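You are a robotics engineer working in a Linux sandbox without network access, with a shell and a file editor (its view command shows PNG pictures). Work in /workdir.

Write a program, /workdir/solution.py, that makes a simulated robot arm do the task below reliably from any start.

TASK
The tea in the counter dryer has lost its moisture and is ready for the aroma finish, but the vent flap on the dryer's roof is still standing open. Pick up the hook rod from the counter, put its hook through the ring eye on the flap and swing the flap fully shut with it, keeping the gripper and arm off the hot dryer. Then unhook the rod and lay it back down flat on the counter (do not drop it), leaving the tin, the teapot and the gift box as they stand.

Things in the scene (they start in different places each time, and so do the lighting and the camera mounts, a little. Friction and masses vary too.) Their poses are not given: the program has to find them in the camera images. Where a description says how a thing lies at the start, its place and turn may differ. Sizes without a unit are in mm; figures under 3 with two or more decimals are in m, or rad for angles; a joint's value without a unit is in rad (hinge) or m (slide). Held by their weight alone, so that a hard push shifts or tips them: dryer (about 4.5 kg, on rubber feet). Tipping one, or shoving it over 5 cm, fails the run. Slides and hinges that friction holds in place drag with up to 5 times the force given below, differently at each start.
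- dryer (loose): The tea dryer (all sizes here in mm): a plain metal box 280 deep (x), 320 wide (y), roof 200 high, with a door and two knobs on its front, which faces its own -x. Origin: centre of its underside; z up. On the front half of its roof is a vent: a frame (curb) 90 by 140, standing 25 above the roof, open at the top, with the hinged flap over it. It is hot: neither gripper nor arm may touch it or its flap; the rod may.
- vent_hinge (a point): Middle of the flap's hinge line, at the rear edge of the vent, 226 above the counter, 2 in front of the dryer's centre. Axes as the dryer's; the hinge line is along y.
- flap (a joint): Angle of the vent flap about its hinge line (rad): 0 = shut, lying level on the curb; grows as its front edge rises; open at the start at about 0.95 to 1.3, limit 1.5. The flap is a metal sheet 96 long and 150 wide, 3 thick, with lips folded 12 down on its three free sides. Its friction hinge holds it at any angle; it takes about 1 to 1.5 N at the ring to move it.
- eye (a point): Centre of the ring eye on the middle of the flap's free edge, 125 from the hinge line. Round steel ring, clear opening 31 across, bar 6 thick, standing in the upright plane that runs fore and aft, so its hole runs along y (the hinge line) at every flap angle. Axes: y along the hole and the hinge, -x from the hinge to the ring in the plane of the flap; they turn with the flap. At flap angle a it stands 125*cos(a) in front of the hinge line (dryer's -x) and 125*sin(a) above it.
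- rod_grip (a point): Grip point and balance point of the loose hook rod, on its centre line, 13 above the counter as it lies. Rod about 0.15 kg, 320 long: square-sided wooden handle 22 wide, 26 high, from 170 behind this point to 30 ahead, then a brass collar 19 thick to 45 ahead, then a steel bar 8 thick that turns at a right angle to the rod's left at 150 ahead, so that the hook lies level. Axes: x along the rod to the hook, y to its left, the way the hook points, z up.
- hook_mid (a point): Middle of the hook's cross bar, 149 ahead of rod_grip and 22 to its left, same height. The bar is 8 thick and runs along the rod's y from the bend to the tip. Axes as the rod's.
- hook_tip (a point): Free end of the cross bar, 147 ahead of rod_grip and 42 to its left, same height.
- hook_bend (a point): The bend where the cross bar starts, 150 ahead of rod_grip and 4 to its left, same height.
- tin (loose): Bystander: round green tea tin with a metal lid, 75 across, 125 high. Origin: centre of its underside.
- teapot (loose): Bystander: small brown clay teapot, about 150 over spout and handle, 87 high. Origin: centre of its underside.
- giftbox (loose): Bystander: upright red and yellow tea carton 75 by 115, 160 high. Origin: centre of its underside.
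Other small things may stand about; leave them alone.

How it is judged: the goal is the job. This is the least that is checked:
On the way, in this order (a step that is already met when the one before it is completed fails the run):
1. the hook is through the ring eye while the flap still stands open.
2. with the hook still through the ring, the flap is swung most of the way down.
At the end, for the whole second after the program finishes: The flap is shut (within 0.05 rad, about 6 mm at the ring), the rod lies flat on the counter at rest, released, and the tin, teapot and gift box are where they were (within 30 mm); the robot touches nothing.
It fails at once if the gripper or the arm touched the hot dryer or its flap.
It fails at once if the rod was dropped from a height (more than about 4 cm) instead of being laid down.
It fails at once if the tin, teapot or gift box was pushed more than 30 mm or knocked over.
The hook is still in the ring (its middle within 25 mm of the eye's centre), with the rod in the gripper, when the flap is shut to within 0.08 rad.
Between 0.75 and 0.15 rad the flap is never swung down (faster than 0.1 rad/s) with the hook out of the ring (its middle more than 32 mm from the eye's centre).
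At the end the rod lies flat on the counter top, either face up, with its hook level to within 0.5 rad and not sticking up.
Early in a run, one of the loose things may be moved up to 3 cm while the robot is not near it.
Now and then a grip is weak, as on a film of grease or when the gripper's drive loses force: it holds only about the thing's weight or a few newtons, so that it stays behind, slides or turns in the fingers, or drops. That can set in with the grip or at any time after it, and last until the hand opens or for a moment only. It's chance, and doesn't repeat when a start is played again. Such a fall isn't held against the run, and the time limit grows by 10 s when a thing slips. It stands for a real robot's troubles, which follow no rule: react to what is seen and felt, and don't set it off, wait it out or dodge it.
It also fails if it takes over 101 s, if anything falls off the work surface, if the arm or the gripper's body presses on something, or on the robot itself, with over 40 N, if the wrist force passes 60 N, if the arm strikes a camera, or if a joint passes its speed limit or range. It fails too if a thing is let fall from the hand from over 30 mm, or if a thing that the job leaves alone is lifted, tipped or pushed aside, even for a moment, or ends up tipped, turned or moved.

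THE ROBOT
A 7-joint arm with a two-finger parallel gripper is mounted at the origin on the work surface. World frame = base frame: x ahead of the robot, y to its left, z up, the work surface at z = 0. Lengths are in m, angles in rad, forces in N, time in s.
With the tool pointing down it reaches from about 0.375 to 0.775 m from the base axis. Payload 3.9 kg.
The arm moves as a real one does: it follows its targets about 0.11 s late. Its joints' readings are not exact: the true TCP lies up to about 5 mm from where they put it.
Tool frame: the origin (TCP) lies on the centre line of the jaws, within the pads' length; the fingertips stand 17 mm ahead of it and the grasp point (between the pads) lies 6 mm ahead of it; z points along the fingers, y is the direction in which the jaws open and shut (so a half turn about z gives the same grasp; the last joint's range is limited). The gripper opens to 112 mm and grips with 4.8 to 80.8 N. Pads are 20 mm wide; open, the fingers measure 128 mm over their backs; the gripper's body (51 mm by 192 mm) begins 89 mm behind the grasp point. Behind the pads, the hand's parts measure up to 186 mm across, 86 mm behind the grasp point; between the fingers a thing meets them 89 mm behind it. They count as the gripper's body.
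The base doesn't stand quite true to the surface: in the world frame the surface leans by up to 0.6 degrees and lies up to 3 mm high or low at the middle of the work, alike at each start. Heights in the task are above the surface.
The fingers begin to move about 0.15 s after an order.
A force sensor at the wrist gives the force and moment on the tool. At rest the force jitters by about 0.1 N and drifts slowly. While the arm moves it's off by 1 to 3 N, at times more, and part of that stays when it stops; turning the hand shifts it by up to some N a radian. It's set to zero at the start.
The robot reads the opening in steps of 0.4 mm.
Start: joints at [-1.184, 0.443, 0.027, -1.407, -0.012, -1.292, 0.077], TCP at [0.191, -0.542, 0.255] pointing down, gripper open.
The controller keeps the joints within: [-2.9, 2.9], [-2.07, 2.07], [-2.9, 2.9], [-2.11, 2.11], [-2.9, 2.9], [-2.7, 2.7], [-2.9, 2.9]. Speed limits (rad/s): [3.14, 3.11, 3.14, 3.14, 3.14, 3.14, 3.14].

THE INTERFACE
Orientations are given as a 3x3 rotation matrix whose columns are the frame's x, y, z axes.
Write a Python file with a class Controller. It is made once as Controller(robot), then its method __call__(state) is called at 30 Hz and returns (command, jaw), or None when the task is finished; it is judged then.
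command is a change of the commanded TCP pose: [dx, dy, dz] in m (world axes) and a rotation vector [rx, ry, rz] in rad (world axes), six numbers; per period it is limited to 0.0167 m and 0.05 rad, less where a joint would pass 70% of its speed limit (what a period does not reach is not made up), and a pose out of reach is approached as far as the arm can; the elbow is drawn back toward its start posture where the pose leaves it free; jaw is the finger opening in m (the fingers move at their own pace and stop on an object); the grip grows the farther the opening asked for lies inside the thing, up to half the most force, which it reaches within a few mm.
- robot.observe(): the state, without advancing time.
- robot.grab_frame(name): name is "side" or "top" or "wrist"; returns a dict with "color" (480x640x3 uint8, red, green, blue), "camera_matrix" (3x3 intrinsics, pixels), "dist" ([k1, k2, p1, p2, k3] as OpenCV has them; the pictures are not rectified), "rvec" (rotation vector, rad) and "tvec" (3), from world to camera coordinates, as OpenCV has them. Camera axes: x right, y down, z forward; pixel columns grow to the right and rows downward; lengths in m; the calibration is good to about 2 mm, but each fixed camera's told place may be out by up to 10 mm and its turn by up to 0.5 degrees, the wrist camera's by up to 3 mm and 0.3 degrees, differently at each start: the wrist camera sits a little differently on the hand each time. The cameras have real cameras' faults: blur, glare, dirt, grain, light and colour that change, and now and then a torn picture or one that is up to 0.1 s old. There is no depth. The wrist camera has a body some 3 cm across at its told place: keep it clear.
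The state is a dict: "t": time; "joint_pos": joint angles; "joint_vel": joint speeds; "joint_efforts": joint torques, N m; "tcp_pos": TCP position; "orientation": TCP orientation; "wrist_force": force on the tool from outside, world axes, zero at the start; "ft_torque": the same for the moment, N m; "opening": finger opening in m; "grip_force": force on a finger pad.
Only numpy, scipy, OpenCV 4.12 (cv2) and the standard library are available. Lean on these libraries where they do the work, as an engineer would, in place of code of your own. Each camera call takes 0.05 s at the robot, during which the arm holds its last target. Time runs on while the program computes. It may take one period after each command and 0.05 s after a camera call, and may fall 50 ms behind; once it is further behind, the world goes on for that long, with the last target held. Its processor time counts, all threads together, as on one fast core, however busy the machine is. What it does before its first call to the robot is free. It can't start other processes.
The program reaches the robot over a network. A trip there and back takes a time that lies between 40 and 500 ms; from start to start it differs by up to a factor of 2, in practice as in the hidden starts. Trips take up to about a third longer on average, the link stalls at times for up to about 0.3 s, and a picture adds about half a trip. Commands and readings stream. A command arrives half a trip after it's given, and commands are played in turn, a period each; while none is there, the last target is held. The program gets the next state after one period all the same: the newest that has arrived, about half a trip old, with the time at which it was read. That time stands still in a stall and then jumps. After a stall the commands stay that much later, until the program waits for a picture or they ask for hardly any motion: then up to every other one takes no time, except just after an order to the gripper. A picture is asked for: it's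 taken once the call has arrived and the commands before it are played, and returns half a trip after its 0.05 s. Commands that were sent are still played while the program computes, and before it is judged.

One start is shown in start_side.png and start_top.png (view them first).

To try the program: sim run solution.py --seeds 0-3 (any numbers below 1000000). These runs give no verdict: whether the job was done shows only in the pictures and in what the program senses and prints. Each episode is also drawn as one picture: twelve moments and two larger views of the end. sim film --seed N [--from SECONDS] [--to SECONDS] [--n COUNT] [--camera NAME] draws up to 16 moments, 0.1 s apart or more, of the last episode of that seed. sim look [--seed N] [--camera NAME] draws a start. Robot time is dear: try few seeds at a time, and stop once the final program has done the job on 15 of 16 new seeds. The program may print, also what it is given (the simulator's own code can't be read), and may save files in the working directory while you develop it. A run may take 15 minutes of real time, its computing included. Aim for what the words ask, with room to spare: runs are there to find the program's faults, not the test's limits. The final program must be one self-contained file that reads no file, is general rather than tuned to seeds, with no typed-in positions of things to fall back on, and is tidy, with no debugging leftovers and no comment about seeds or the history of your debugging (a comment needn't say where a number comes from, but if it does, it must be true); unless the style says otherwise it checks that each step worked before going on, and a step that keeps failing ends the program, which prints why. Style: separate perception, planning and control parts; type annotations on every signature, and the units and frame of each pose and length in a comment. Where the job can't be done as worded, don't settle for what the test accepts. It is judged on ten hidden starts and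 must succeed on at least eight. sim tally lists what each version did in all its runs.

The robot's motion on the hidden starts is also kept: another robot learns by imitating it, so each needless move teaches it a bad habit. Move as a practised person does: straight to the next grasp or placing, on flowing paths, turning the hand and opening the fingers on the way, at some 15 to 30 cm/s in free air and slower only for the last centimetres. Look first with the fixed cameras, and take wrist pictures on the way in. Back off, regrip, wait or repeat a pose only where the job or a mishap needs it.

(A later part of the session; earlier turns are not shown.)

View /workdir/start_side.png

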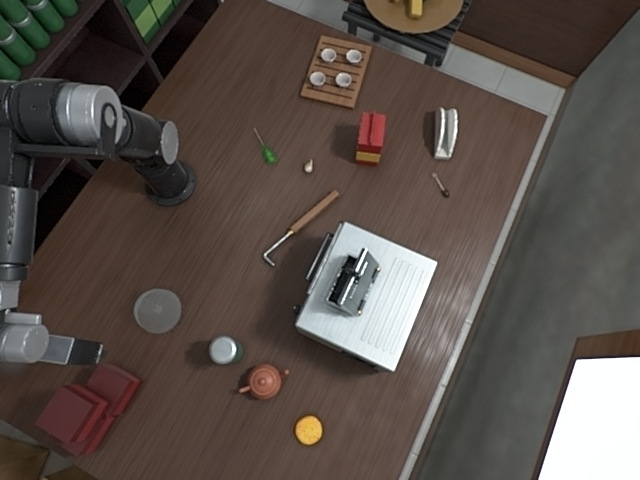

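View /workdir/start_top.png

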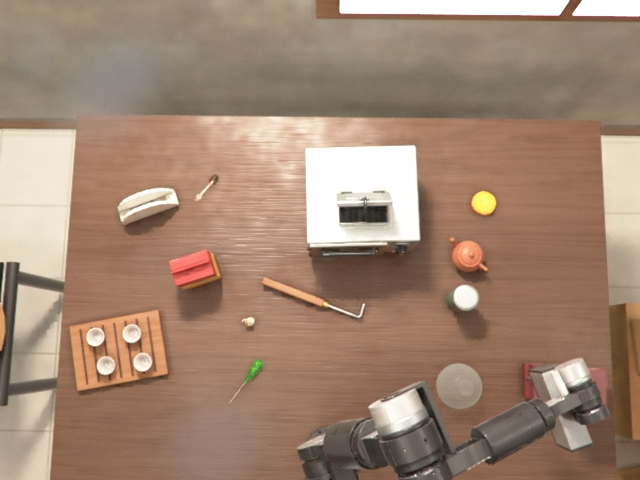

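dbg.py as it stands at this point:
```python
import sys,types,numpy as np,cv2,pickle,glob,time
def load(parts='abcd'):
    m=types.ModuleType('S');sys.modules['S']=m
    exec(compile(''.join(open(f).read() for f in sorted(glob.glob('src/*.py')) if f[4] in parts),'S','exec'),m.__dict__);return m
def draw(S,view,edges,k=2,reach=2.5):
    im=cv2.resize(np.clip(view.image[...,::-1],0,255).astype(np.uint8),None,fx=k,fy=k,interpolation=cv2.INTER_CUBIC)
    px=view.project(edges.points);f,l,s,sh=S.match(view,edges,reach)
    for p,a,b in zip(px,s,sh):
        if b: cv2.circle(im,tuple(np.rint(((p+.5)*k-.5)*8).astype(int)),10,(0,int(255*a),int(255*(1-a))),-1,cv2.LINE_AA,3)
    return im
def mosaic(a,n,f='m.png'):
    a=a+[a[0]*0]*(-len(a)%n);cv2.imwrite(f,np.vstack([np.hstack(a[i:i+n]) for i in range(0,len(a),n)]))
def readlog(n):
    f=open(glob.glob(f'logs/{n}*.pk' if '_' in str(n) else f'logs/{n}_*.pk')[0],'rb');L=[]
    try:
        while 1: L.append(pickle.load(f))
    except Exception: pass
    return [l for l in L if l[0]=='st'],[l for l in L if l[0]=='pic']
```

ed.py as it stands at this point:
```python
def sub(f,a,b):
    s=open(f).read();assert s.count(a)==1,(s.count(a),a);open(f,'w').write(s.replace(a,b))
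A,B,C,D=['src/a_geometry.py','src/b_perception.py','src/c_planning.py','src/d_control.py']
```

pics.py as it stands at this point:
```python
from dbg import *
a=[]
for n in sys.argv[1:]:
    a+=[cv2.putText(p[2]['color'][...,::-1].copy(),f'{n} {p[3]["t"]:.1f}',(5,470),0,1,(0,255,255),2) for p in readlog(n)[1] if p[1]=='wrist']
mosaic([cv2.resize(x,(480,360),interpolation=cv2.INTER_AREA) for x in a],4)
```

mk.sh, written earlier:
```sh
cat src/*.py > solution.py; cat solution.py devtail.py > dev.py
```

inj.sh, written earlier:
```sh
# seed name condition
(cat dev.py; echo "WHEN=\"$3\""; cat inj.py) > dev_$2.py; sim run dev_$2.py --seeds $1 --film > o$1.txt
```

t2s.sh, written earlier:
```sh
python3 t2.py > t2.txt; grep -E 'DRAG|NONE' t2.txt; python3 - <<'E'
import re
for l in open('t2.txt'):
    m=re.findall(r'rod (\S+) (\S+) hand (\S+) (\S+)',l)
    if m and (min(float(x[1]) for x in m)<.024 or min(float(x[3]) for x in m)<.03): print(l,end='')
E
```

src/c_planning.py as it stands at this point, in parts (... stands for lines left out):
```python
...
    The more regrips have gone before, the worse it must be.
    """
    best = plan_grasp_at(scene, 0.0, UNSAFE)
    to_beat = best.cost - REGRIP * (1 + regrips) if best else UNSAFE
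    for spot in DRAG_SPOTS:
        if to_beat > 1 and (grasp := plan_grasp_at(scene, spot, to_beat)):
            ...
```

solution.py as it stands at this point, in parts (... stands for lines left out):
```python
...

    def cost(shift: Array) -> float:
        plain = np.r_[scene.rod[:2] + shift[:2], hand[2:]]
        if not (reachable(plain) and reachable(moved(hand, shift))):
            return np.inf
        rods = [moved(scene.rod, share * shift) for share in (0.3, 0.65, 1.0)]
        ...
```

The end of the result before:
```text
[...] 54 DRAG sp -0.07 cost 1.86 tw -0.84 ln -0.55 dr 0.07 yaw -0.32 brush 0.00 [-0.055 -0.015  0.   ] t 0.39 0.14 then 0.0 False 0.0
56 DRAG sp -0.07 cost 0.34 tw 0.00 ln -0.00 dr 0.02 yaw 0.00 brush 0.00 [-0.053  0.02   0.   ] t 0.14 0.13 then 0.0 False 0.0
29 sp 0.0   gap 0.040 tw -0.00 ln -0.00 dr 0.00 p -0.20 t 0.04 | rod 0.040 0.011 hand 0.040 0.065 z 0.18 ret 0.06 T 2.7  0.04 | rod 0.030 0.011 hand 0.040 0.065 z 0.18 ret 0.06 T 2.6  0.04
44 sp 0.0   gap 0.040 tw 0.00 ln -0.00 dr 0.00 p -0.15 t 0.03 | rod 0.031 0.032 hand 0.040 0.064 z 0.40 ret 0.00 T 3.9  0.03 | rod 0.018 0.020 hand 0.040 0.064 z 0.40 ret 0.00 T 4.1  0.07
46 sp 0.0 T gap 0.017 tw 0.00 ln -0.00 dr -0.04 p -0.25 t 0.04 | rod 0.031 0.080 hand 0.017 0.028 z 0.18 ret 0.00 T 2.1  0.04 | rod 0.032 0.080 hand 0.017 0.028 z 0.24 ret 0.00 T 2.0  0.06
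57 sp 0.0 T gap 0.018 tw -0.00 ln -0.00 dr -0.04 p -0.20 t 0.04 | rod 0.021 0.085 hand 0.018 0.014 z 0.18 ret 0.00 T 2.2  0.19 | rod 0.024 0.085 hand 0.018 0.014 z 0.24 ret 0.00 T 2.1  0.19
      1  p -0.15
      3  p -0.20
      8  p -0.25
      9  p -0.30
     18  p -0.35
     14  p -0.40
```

```bash
cd /workdir && cat > t11.py <<'E'
from dbg import *
S=load('abc');np.set_printoptions(precision=2,suppress=True,linewidth=200)
D,R,c,q=pickle.load(open('data/scenes.pk','rb'))[21];sc=S.Scene(D,R,S.Clutter(**c));g=S.plan_grasp(sc)
sc.rod=S.compose(g.final,S.pose(-g.spot,0,-S.GRASP_HEIGHT));h=g.final;st=np.arange(-.1,.11,.02)
L=S.place(sc.rod,S.ROD_POINTS)
for f in (lambda s:100*sc.clutter.distance(L+s).min(),lambda s:sc.crowding(S.hand_points(np.r_[sc.rod[:2]+s[:2],h[2:]],S.GRASP_JAW)),lambda s:sc.crowding(S.hand_points(S.moved(h,s),S.RELEASE_JAW))):
    print(np.array([[f(S.axes(h)@(x,y,0)) for y in st] for x in st]))
print(S.plan_grasp_at(sc,0,10))
E
python3 t11.py
```

```text
[[ 0.    0.    0.    0.4   2.33  4.47  6.45  7.52  6.81  6.56  6.46]
 [ 0.    0.    0.    0.4   2.26  4.25  6.25  8.25  8.77  8.56  8.25]
 [ 0.    0.    0.    0.4   2.33  4.33  6.32  8.32 10.1  10.56 10.56]
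 [ 0.    0.    0.    0.4   2.15  4.31  6.26  8.24 10.22 12.21 12.52]
 [ 0.    0.    0.    0.4   2.33  4.47  6.45  8.21 10.2  12.17 14.32]
 [ 0.    0.    0.    0.57  2.56  4.25  6.25  8.25 10.24 12.32 14.32]
 [ 0.    0.    0.    0.8   2.68  4.66  6.45  8.77 10.75 12.73 14.43]
 [ 0.    0.    0.4   1.6   3.05  4.88  7.08  8.77 10.76 12.76 14.75]
 [ 0.    0.    0.    1.79  3.77  5.73  7.69  9.21 11.12 13.06 15.28]
 [ 0.    0.    0.    1.7   3.69  5.91  7.77  9.77 11.76 13.6  15.76]
 [ 0.    0.    0.    2.    3.77  5.73  7.68  9.67 11.65 13.41 15.62]]
[[  2.4    2.96   3.8   19.35  22.27  27.18  39.58  56.51  83.38 110.   131.  ]
 [  0.25   0.19   1.19  16.9   19.6   24.03  40.81  58.43  80.05 106.51 139.35]
 [  0.     0.     0.9   16.78  19.3   19.57  34.18  55.41  83.25 109.37 139.35]
 [  0.1    0.07   0.24  15.67  19.3   19.3   28.37  47.31  72.86 105.02 139.35]
 [  1.28   0.64   0.6   13.04  19.3   19.3   23.35  40.    63.26  93.14 129.62]
 [  4.32   4.32   1.44   1.52  18.67  19.3   19.3   33.49  54.46  82.04 116.24]
 [  4.32   4.32   2.17   0.46  15.34  19.3   19.3   27.77  46.45  71.74 103.65]
 [  4.32   4.32   2.17   0.3    2.8   19.3   19.3   22.84  39.23  62.23  91.85]
 [  0.6    0.6    0.52   0.     1.05  18.26  19.3   19.3   32.81  53.52  80.85]
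 [  0.     0.     0.     0.     0.1   15.01  19.3   19.3   27.17  45.6   70.63]
 [  0.52   0.64   0.6    0.52   0.1    2.56  13.96  16.04  22.34  38.47  61.22]]
[[  4.32   1.44   0.3    0.17  15.34  19.3   19.3   27.77  46.45  71.74 103.65]
 [  4.32   0.86   0.3    0.     2.8   19.3   19.3   22.84  39.23  62.23  91.85]
 [  0.66   0.52   0.     0.     1.05  18.26  19.3   19.3   32.81  53.52  80.85]
 [  0.03   0.     0.     0.     0.1   15.01  19.3   19.3   27.17  45.6   70.63]
 [  0.66   0.6    0.52   0.     0.     2.56  13.96  16.04  22.34  38.47  61.22]
 [  4.32   3.36   1.6    0.6    0.04   0.     0.1   14.57  19.62  32.13  52.59]
 [  4.32   4.32   4.32   2.4    0.52   0.     0.15  15.42  18.48  26.59  44.76]
 [  4.32   4.32   4.32   4.32   0.68   0.16   0.    14.43  19.61  21.84  34.53]
 [  4.32   4.32   4.32   4.32   2.4    0.46   0.     2.15  16.05  17.89  21.44]
 [  4.32   4.32   4.32   4.32   3.36   0.6    0.     0.32   0.74  13.73  12.99]
 [  4.32   4.32   4.32   4.32   3.36   0.52   0.     0.     0.     0.     0.  ]]
Grasp(above=array([ 0.48,  0.24,  0.15, -2.15,  0.  ,  0.  ]), near=array([ 0.48,  0.24,  0.06, -2.15,  0.  ,  0.  ]), entry=array([ 0.48,  0.24,  0.02, -2.15, -0.  ,  0.  ]), final=array([ 0.48,  0.24,  0.02, -2.15, -0.  ,  0.  ]), opening=0.112, tight=True, spot=0, gap=0.009367269562514047, cost=np.float64(5.586985315790068))
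```

```bash
cd /workdir && python3 - <<'E'
from ed import *
sub(C,"REGRIP * (1 + regrips)","REGRIP * (1 + 3 * regrips)")
sub(C,"reachable(moved(hand, shift)))","reachable(moved(hand, shift), spare=-0.02))")
E
sh t2s.sh | head -5; sh mk.sh
sh inj.sh 101 a "'swing' in tag and z<0.285" & sh inj.sh 102 b "'swing' in tag and z<0.2" & sh inj.sh 103 c "'shut_flap/follow' in tag and z>0.03" & sh inj.sh 104 d "'shut_flap/follow' in tag and z>0.33" & wait; cat o10[1-4].txt
```

```text
0 DRAG sp 0.12 cost 0.41 tw 0.00 ln -0.00 dr -0.03 yaw 0.00 brush 0.00 [-0.051 -0.038  0.   ] t 0.27 0.13 then 0.0 False 0.0
9 DRAG sp -0.07 cost 0.72 tw 0.21 ln -0.00 dr 0.04 yaw -0.18 brush 0.00 [-0.037 -0.026  0.   ] t 0.22 0.14 then 0.0 False 0.0
14 DRAG sp -0.07 cost 2.55 tw -0.63 ln -0.55 dr 0.06 yaw -0.27 brush 0.00 [-0.048 -0.029  0.   ] t 0.45 0.16 then 0.0 False 0.0
21 DRAG sp 0.12 cost 0.99 tw -0.21 ln 0.20 dr -0.06 yaw -0.21 brush 0.00 [ 0. -0.  0.] t 0.28 0.14 then 0.12 False 0.04
24 DRAG sp 0.12 cost 1.17 tw -0.21 ln 0.55 dr -0.07 yaw -0.24 brush 0.00 [-0.051 -0.025  0.   ] t 0.39 0.15 then 0.0 False 0.0
seed 101: ran (75.43 s, 1.61 s of it while the program computed)
  peaks (forces smoothed over 0.04 s; joint_speed as a share of its limit): {'wrist_N': 5.16, 'joint_speed': 0.29}
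  printed:
    logs/14_29972.pk
      find_dryer 0.97
      find_rod 0.97
      fit_dryer [ 0.7391 -0.0106  0.      0.0661] 0.99
      fit_lying_rod [0.4485 0.2355 0.013  0.599 ] 0.94
      plan_grasp gap 0.040 spot 0.0 tight False w 0.088 entry [ 0. -0.] final [0. 0.]
      find_dryer 0.91
      fit_dryer [ 0.737  -0.0157  0.      0.06  ] 0.98
      find_dryer 0.94
      fit_dryer [ 0.7371 -0.0156  0.      0.0601] 0.99
      dryer shift False [0. 0.] 5.3083
      camera_error [ 0.0015 -0.0003 -0.0004]
      find_rod 0.99
      fit_lying_rod [0.4238 0.2254 0.0132 0.5948] 0.97
      find_dryer 0.20
      fit_dryer [ 0.7393 -0.0084  0.0002  0.0623] 0.98
      plan_grasp gap 0.040 spot 0.0 tight False w 0.088 entry [-0. -0.] final [0. 0.]
      rod_shift 0.0008 25
      rod_shift 0.0000 21
      find_dryer 0.45
      fit_dryer [ 0.7401 -0.0099  0.0002  0.0461] 0.94
      fit_flap [ 0.7397 -0.0095 -0.0004  0.0474] a=0.969 0.53
    INJECT 14.7833 _verify/run/attempt/shut_flap/_/swing/follow 0.2832652951761906
      find_dryer 0.93
      fit_dryer [ 0.737  -0.0156 -0.0004  0.0609] 0.98
      fit_flap [ 0.7369 -0.0153 -0.0004  0.058 ] a=0.789 0.84
      swing False drag 3.5 delay 0.47 t 16.9
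    Setback at 17.9 s: the flap was not felt to reach its stop.
      plan_lay_down held [ 0.0008  0.     -0.0105  0.      0.      0.    ] lean -0.00
    The rod slipped out of the hand at 17.9 s.
      find_rod 0.77
      fit_lying_rod [ 0.4511 -0.0495  0.013   0.7422  0.      3.1416] 0.84
      plan_grasp gap 0.022 spot 0.0 tight False w 0.112 entry [0. 0.] final [ 0.   -0.01]
      find_rod 0.86
      fit_lying_rod [ 0.4511 -0.04    0.0115  0.7211  0.      3.1416] 0.82
      find_dryer 0.21
      fit_dryer [ 0.7411 -0.0101 -0.0015  0.0453] 0.96
      plan_grasp gap 0.022 spot 0.0 tight False w 0.112 entry [0. 0.] final [ 0.   -0.01]
      rod_shift 0.0005 24
    Poor grip at 24.3 s: taking hold again.
      plan_grasp gap 0.022 spot 0.0 tight False w 0.088 entry [0. 0.] final [ 0. -0.]
      find_rod 0.65
      close look [0.0002 0.0001 0.0001]
      rod_shift 0.0005 23
    Poor grip at 28.3 s: taking hold again.
      plan_grasp gap 0.021 spot 0.0 tight False w 0.088 entry [0. 0.] final [0. 0.]
      find_rod 0.65
      close look [-0.0009 -0.0008  0.0003]
      rod_shift 0.0010 25
    Poor grip at 32.3 s: taking hold again.
    Setback at 32.8 s: the rod could not be taken at its balance point.
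      plan_grasp gap 0.022 spot 0.0 tight False w 0.088 entry [-0.  0.] final [ 0. -0.]
      find_rod 0.87
      fit_lying_rod [ 0.4448 -0.0326  0.0122  0.7637  0.      3.1416] 0.88
      find_dryer 0.20
      fit_dryer [ 0.7407 -0.01   -0.0008  0.0464] 0.96
      plan_grasp gap 0.023 spot 0.0 tight False w 0.088 entry [-0.  0.] final [ 0. -0.]
      rod_shift 0.0000 22
    Poor grip at 38.2 s: taking hold again.
      plan_grasp gap 0.023 spot 0.0 tight False w 0.088 entry [0. 0.] final [-0.  0.]
      find_rod 0.64
      close look [-0.0008 -0.0004  0.0003]
      rod_shift 0.0008 22
    Poor grip at 42.0 s: taking hold again.
      plan_grasp gap 0.023 spot 0.0 tight False w 0.088 entry [0. 0.] final [-0.  0.]
      find_rod 0.65
      close look [-0.0001  0.0001  0.0005]
      rod_shift 0.0013 23
    Poor grip at 45.9 s: taking hold again.
    Setback at 46.4 s: the rod could not be taken at its balance point.
      plan_grasp gap 0.023 spot 0.0 tight False w 0.088 entry [0. 0.] final [ 0. -0.]
      find_rod 0.87
      fit_lying_rod [ 0.4446 -0.0326  0.0125  0.7618  0.      3.1416] 0.84
      find_dryer 0.20
      fit_dryer [ 0.7406 -0.01   -0.0005  0.045 ] 0.96
      plan_grasp gap 0.023 spot 0.0 tight False w 0.088 entry [0. 0.] final [0. 0.]
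      rod_shift -0.0005 23
    Poor grip at 51.7 s: taking hold again.
      plan_grasp gap 0.023 spot 0.0 tight False w 0.088 entry [0. 0.] final [-0.  0.]
      find_rod 0.65
      close look [-0.0009 -0.0009  0.0005]
      rod_shift 0.0013 24
    Poor grip at 55.7 s: taking hold again.
      plan_grasp gap 0.024 spot 0.0 tight False w 0.088 entry [0. 0.] final [-0.  0.]
      find_rod 0.65
      close look [-0.0001  0.0003  0.0003]
      rod_shift 0.0013 23
    Poor grip at 59.6 s: taking hold again.
    Setback at 60.0 s: the rod could not be taken at its balance point.
      plan_grasp gap 0.024 spot 0.0 tight False w 0.088 entry [-0.  0.] final [0. 0.]
      find_rod 0.88
      fit_lying_rod [ 0.4446 -0.0329  0.013   0.7626  0.      3.1416] 0.90
      find_dryer 0.20
      fit_dryer [ 0.7405 -0.0099  0.      0.044 ] 0.96
      plan_grasp gap 0.023 spot 0.0 tight False w 0.088 entry [0. 0.] final [-0.  0.]
      rod_shift -0.0005 25
    Poor grip at 65.6 s: taking hold again.
      plan_grasp gap 0.023 spot 0.0 tight False w 0.088 entry [-0.  0.] final [ 0. -0.]
      find_rod 0.65
      close look [-0.0009 -0.0009  0.0004]
      rod_shift 0.0008 22
    Poor grip at 69.4 s: taking hold again.
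      plan_grasp gap 0.023 spot 0.0 tight False w 0.088 entry [-0.  0.] final [0. 0.]
      find_rod 0.65
      close look [ 0.     -0.0001  0.0004]
      rod_shift 0.0010 24
    Poor grip at 73.4 s: taking hold again.
    Setback at 73.8 s: the rod could not be taken at its balance point.
    Stopped: the setbacks above used up the attempts or the time.
seed 101 drawn, picture: /workdir/pics/film_21_101.png
1 run
seed 102: ran (28.37 s, 1.88 s of it while the program computed)
  peaks (forces smoothed over 0.04 s; joint_speed as a share of its limit): {'wrist_N': 3.63, 'joint_speed': 0.33}
  printed:
    logs/11_29973.pk
      find_dryer 0.99
      find_rod 0.96
      fit_dryer [ 0.7225 -0.0773  0.     -0.1199] 0.99
      fit_lying_rod [0.5022 0.151  0.013  1.6105] 0.94
      plan_grasp gap 0.029 spot 0.0 tight False w 0.088 entry [-0. -0.] final [0. 0.]
      find_dryer 0.97
      fit_dryer [ 0.7111 -0.1001  0.     -0.1226] 0.97
      find_dryer 0.97
      fit_dryer [ 0.711  -0.0997  0.     -0.1229] 0.98
      dryer shift False [0. 0.] 5.7833
      camera_error [-0.0012 -0.0006  0.0005]
      find_rod 0.98
      fit_lying_rod [0.4729 0.1374 0.009  1.5975] 0.92
      find_dryer 0.14
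      fit_dryer [ 0.701  -0.0869 -0.004  -0.1246] 0.59
      plan_grasp gap 0.026 spot 0.0 tight False w 0.088 entry [-0. -0.] final [0. 0.]
      rod_shift -0.0002 18
      rod_shift 0.0003 4
      find_dryer 0.44
      fit_dryer [ 0.7135 -0.0868 -0.004  -0.1226] 0.93
      fit_flap [ 0.7133 -0.0872 -0.0037 -0.1264] a=1.002 0.53
    INJECT 17.0417 _verify/run/attempt/shut_flap/_/swing/follow 0.19786112903243824
      find_dryer 0.96
      fit_dryer [ 0.7104 -0.0991 -0.0037 -0.1163] 0.97
      fit_flap [ 0.7103 -0.0991 -0.0037 -0.1207] a=0.299 0.65
      swing False drag 3.3 delay 0.66 t 19.1
    Setback at 20.1 s: the flap was not felt to reach its stop.
      plan_lay_down held [-0.0002  0.     -0.0105  0.      0.      0.    ] lean -0.00
    The rod slipped out of the hand at 20.1 s.
      find_rod 0.36
      find_rod 0.39
      find_rod 0.35
      find_rod 0.43
    Stopped: the dropped rod is not to be seen lying on the counter.
seed 102 drawn, picture: /workdir/pics/film_18_102.png
1 run
seed 103: ran (38.75 s, 1.9 s of it while the program computed)
  peaks (forces smoothed over 0.04 s; joint_speed as a share of its limit): {'wrist_N': 8.08, 'joint_speed': 0.49}
  printed:
    logs/13_29979.pk
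      find_dryer 0.97
      find_rod 0.97
      fit_dryer [ 0.707  -0.1161  0.      0.2112] 0.99
      fit_lying_rod [ 0.422  -0.0728  0.013  -0.7843] 0.95
      plan_grasp gap 0.020 spot 0.0 tight True w 0.100 entry [ 0. -0.] final [ 0.   -0.03]
      find_dryer 0.75
      fit_dryer [ 0.7036 -0.1027  0.      0.2168] 0.64
      find_dryer 0.97
      fit_dryer [ 0.6924 -0.1263  0.      0.2158] 0.99
      dryer shift True [0.0113 0.0236] 4.6917
      camera_error [0.0015 0.0008 0.0002]
      find_rod 0.99
      fit_lying_rod [ 0.4209 -0.0934  0.0122 -0.8008] 0.95
      find_dryer 0.18
      fit_dryer [ 0.7229 -0.1177 -0.0008  0.2133] 0.89
      plan_grasp gap 0.023 spot 0.0 tight False w 0.112 entry [ 0. -0.] final [ 0.   -0.01]
      rod_shift 0.0015 32
    INJECT 9.35 _verify/run/attempt/shut_flap/follow 0.031396214402518316
    Setback at 10.0 s: the grip gave way while carrying.
      plan_lay_down held [ 0.0015  0.     -0.0105  0.      0.      0.    ] lean -0.00
    The rod slipped out of the hand at 10.7 s.
      find_rod 0.44
      find_rod 0.26
      find_rod 0.97
      fit_lying_rod [ 0.3928 -0.0891  0.013  -0.8007] 0.91
      plan_grasp gap 0.040 spot 0.0 tight False w 0.088 entry [-0. -0.] final [0. 0.]
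      find_rod 0.99
      fit_lying_rod [ 0.408  -0.0995  0.0122 -0.8117] 0.95
      find_dryer 0.14
      fit_dryer [ 0.721  -0.1181 -0.0008  0.2164] 0.83
      plan_grasp gap 0.026 spot 0.0 tight False w 0.088 entry [-0. -0.] final [ 0. -0.]
      rod_shift 0.0018 31
      rod_shift -0.0002 33
      find_dryer 0.48
      fit_dryer [ 0.7235 -0.1192 -0.0008  0.2116] 0.96
      fit_flap [ 0.7232 -0.1187 -0.0013  0.208 ] a=0.969 0.66
      swing True drag 1.7 delay 0.71 t 31.4
      find_dryer 0.97
      fit_dryer [ 0.7081 -0.1048 -0.0013  0.225 ] 0.98
      fit_flap [ 0.7081 -0.1043 -0.0012  0.2229] a=0.063 0.71
      plan_lay_down held [ 0.0018  0.     -0.0107  0.     -0.0252  0.    ] lean 0.02
    Done: the flap is shut and the rod lies on the counter.
seed 103 drawn, picture: /workdir/pics/film_20_103.png
1 run
seed 104: ran (83.18 s, 2.25 s of it while the program computed)
  peaks (forces smoothed over 0.04 s; joint_speed as a share of its limit): {'wrist_N': 3.57, 'joint_speed': 0.23}
  printed:
    logs/12_29974.pk
      find_dryer 0.97
      find_rod 0.94
      fit_dryer [ 0.7315  0.0874  0.     -0.2124] 0.99
      fit_lying_rod [0.4349 0.1413 0.013  0.4262] 0.94
      plan_grasp gap 0.024 spot 0.0 tight False w 0.088 entry [ 0. -0.] final [ 0. -0.]
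      find_dryer 0.88
      fit_dryer [ 0.7251  0.0625  0.     -0.2249] 0.93
      find_dryer 0.92
      fit_dryer [ 0.7322  0.0823  0.     -0.2154] 0.88
      dryer shift True [-0.0071 -0.0198] 5.175
      camera_error [ 0.0015 -0.0013 -0.0001]
      find_rod 0.99
      fit_lying_rod [0.4505 0.1392 0.0127 0.4194] 0.96
      find_dryer 0.17
      fit_dryer [ 0.7402  0.0611 -0.0003 -0.2293] 0.94
      plan_grasp gap 0.023 spot 0.0 tight False w 0.088 entry [ 0. -0.] final [0. 0.]
      rod_shift -0.0005 33
    INJECT 10.5167 _verify/run/attempt/shut_flap/follow 0.33486304648469445
    Setback at 11.2 s: the grip gave way while carrying.
      plan_lay_down held [-0.0005  0.     -0.0105  0.      0.      0.    ] lean -0.00
    The rod slipped out of the hand at 11.9 s.
      find_rod 0.32
      find_rod 0.35
      find_rod 0.37
      find_rod 0.80
      fit_lying_rod [0.4187 0.1515 0.013  0.2466] 0.85
      plan_grasp gap 0.040 spot 0.0 tight False w 0.088 entry [ 0. -0.] final [-0.  0.]
      find_rod 0.85
      fit_lying_rod [0.433  0.1461 0.0107 0.2316] 0.73
      find_dryer 0.12
      fit_dryer [ 0.7405  0.0608 -0.0023 -0.2344] 0.83
      plan_grasp gap 0.038 spot 0.0 tight False w 0.088 entry [ 0. -0.] final [0. 0.]
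      rod_shift -0.0007 29
    Poor grip at 26.6 s: taking hold again.
      plan_grasp gap 0.038 spot 0.0 tight False w 0.088 entry [ 0. -0.] final [0. 0.]
      find_rod 0.63
      close look [-0.0013  0.0002  0.0003]
      rod_shift 0.0018 30
    Poor grip at 30.9 s: taking hold again.
      plan_grasp gap 0.039 spot 0.0 tight False w 0.088 entry [ 0. -0.] final [0. 0.]
      find_rod 0.63
      close look [0.0172 0.0043 0.0002]
      plan_grasp gap 0.024 spot 0.0 tight False w 0.088 entry [ 0. -0.] final [ 0. -0.]
      find_rod 0.59
      close look [-0.0001  0.0002 -0.0001]
      rod_shift -0.0145 32
    Poor grip at 36.2 s: taking hold again.
    Setback at 36.8 s: the rod could not be taken at its balance point.
      plan_grasp gap 0.024 spot 0.0 tight False w 0.088 entry [-0. -0.] final [-0. -0.]
      find_rod 0.87
      fit_lying_rod [0.4345 0.1476 0.012  0.2275 0.     3.1416] 0.63
      find_dryer 0.18
      fit_dryer [ 0.74    0.0605 -0.001  -0.2345] 0.96
      plan_grasp gap 0.037 spot 0.0 tight False w 0.088 entry [0. 0.] final [-0.  0.]
      rod_shift -0.0002 29
    Poor grip at 42.5 s: taking hold again.
      plan_grasp gap 0.037 spot 0.0 tight False w 0.088 entry [0. 0.] final [-0.  0.]
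      find_rod 0.62
      close look [-0.0002 -0.0028  0.0003]
      rod_shift 0.0005 28
    Poor grip at 46.7 s: taking hold again.
      plan_grasp gap 0.036 spot 0.0 tight False w 0.088 entry [0. 0.] final [0. 0.]
      find_rod 0.63
      close look [ 0.0007 -0.0023  0.0001]
      rod_shift 0.0003 30
    Poor grip at 51.0 s: taking hold again.
    Setback at 51.5 s: the rod could not be taken at its balance point.
      plan_grasp gap 0.035 spot 0.0 tight False w 0.088 entry [-0.  0.] final [ 0. -0.]
      find_rod 0.86
      fit_lying_rod [0.4353 0.1426 0.0131 0.222 ] 0.61
      find_dryer 0.16
      fit_dryer [ 0.741   0.0642  0.0001 -0.2348] 0.95
      plan_grasp gap 0.035 spot 0.0 tight False w 0.088 entry [ 0. -0.] final [-0. -0.]
      rod_shift 0.0000 27
    Poor grip at 57.3 s: taking hold again.
      plan_grasp gap 0.035 spot 0.0 tight False w 0.088 entry [ 0. -0.] final [-0. -0.]
      find_rod 0.62
      close look [-0.0002 -0.0028  0.0003]
      rod_shift 0.0008 27
    Poor grip at 61.6 s: taking hold again.
      plan_grasp gap 0.034 spot 0.0 tight False w 0.088 entry [ 0. -0.] final [0. 0.]
      find_rod 0.62
      close look [ 0.0007 -0.0023  0.0002]
      rod_shift 0.0005 31
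    Poor grip at 65.9 s: taking hold again.
    Setback at 66.4 s: the rod could not be taken at its balance point.
      plan_grasp gap 0.033 spot 0.0 tight False w 0.088 entry [ 0. -0.] final [0. 0.]
      find_rod 0.86
      fit_lying_rod [0.4375 0.1341 0.0147 0.2127 0.     3.1416] 0.73
      find_dryer 0.16
      fit_dryer [ 0.7405  0.0629  0.0017 -0.2359] 0.95
      plan_grasp gap 0.030 spot 0.0 tight False w 0.088 entry [-0.  0.] final [ 0. -0.]
      rod_shift -0.0005 30
    Poor grip at 72.3 s: taking hold again.
      plan_grasp gap 0.030 spot 0.0 tight False w 0.088 entry [0. 0.] final [ 0. -0.]
      find_rod 0.62
      close look [-0.0004 -0.0027  0.0002]
      rod_shift 0.0003 31
    Poor grip at 76.7 s: taking hold again.
      plan_grasp gap 0.030 spot 0.0 tight False w 0.088 entry [-0.  0.] final [ 0. -0.]
      find_rod 0.62
      close look [ 0.0004 -0.0025  0.0003]
      rod_shift 0.0008 29
    Poor grip at 81.0 s: taking hold again.
    Setback at 81.5 s: the rod could not be taken at its balance point.
    Stopped: the setbacks above used up the attempts or the time.
seed 104 drawn, picture: /workdir/pics/film_19_104.png
1 run
Exception ignored on flushing sys.stdout:
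BrokenPipeError: [Errno 32] Broken pipe
```

View /workdir/pics/film_21_101.png

View /workdir/pics/film_18_102.png

```bash
cd /workdir && python3 pics.py 14_29972 && python3 -c "
from dbg import *
a=[]
for n in ('14_29972','12_29974'):
    w=[p for p in readlog(n)[1] if p[1]=='wrist'];k=3 if n[1]=='4' else 2
    a+=[cv2.putText(p[2]['color'][...,::-1].copy(),f'{n} {p[3][\"t\"]:.1f} {p[3][\"opening\"]:.4f}',(5,470),0,1,(0,255,255),2) for p in w[k:k+3]]
mosaic(a,3)
for n in ('14_29972','12_29974'): print([round(s[2]['opening'],4) for s in readlog(n)[0] if 'let_go' in s[1]][::17])
"
```

View /workdir/m.png

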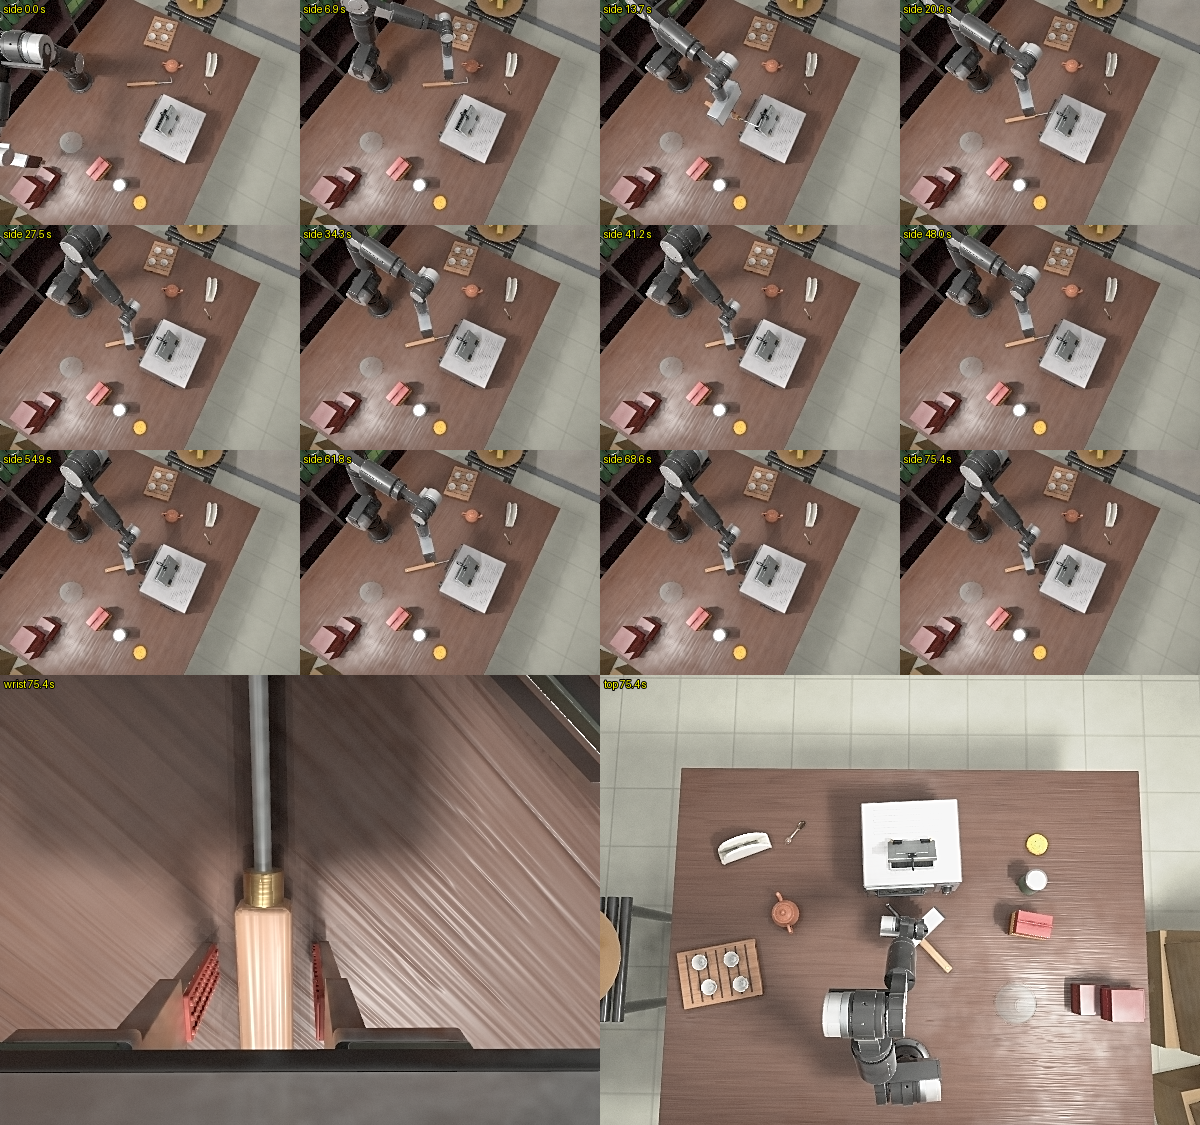

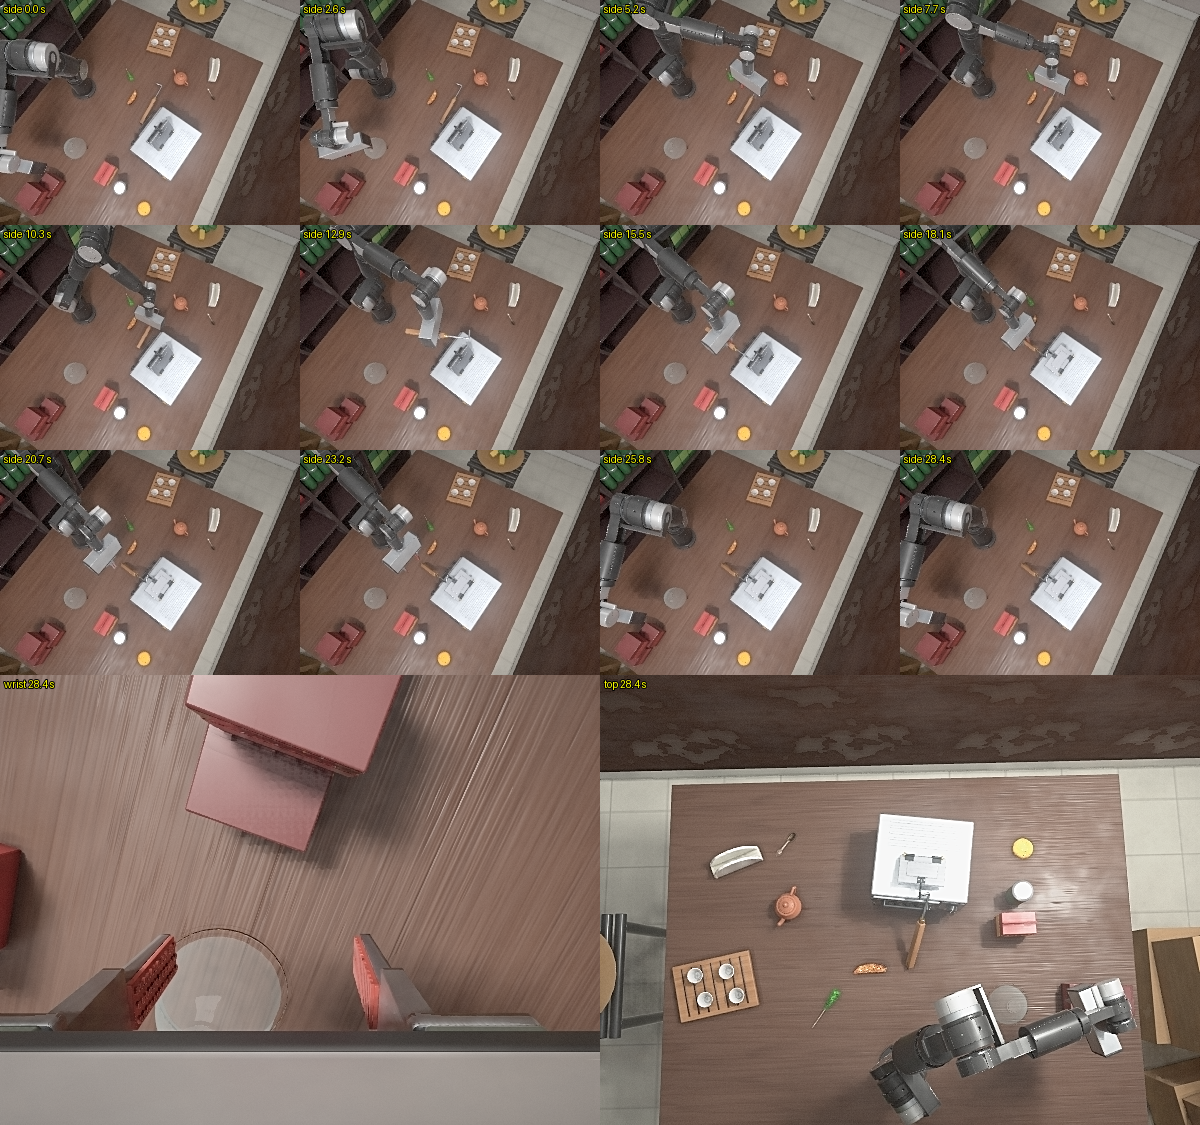

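```text
[0.0337, 0.0257, 0.026, 0.026, 0.0257, 0.0257, 0.0257, 0.0375, 0.0257, 0.0257]
[0.041, 0.0257, 0.0257, 0.0257, 0.0257, 0.0257, 0.0257, 0.0257, 0.0257, 0.0257, 0.0257, 0.0257]
```

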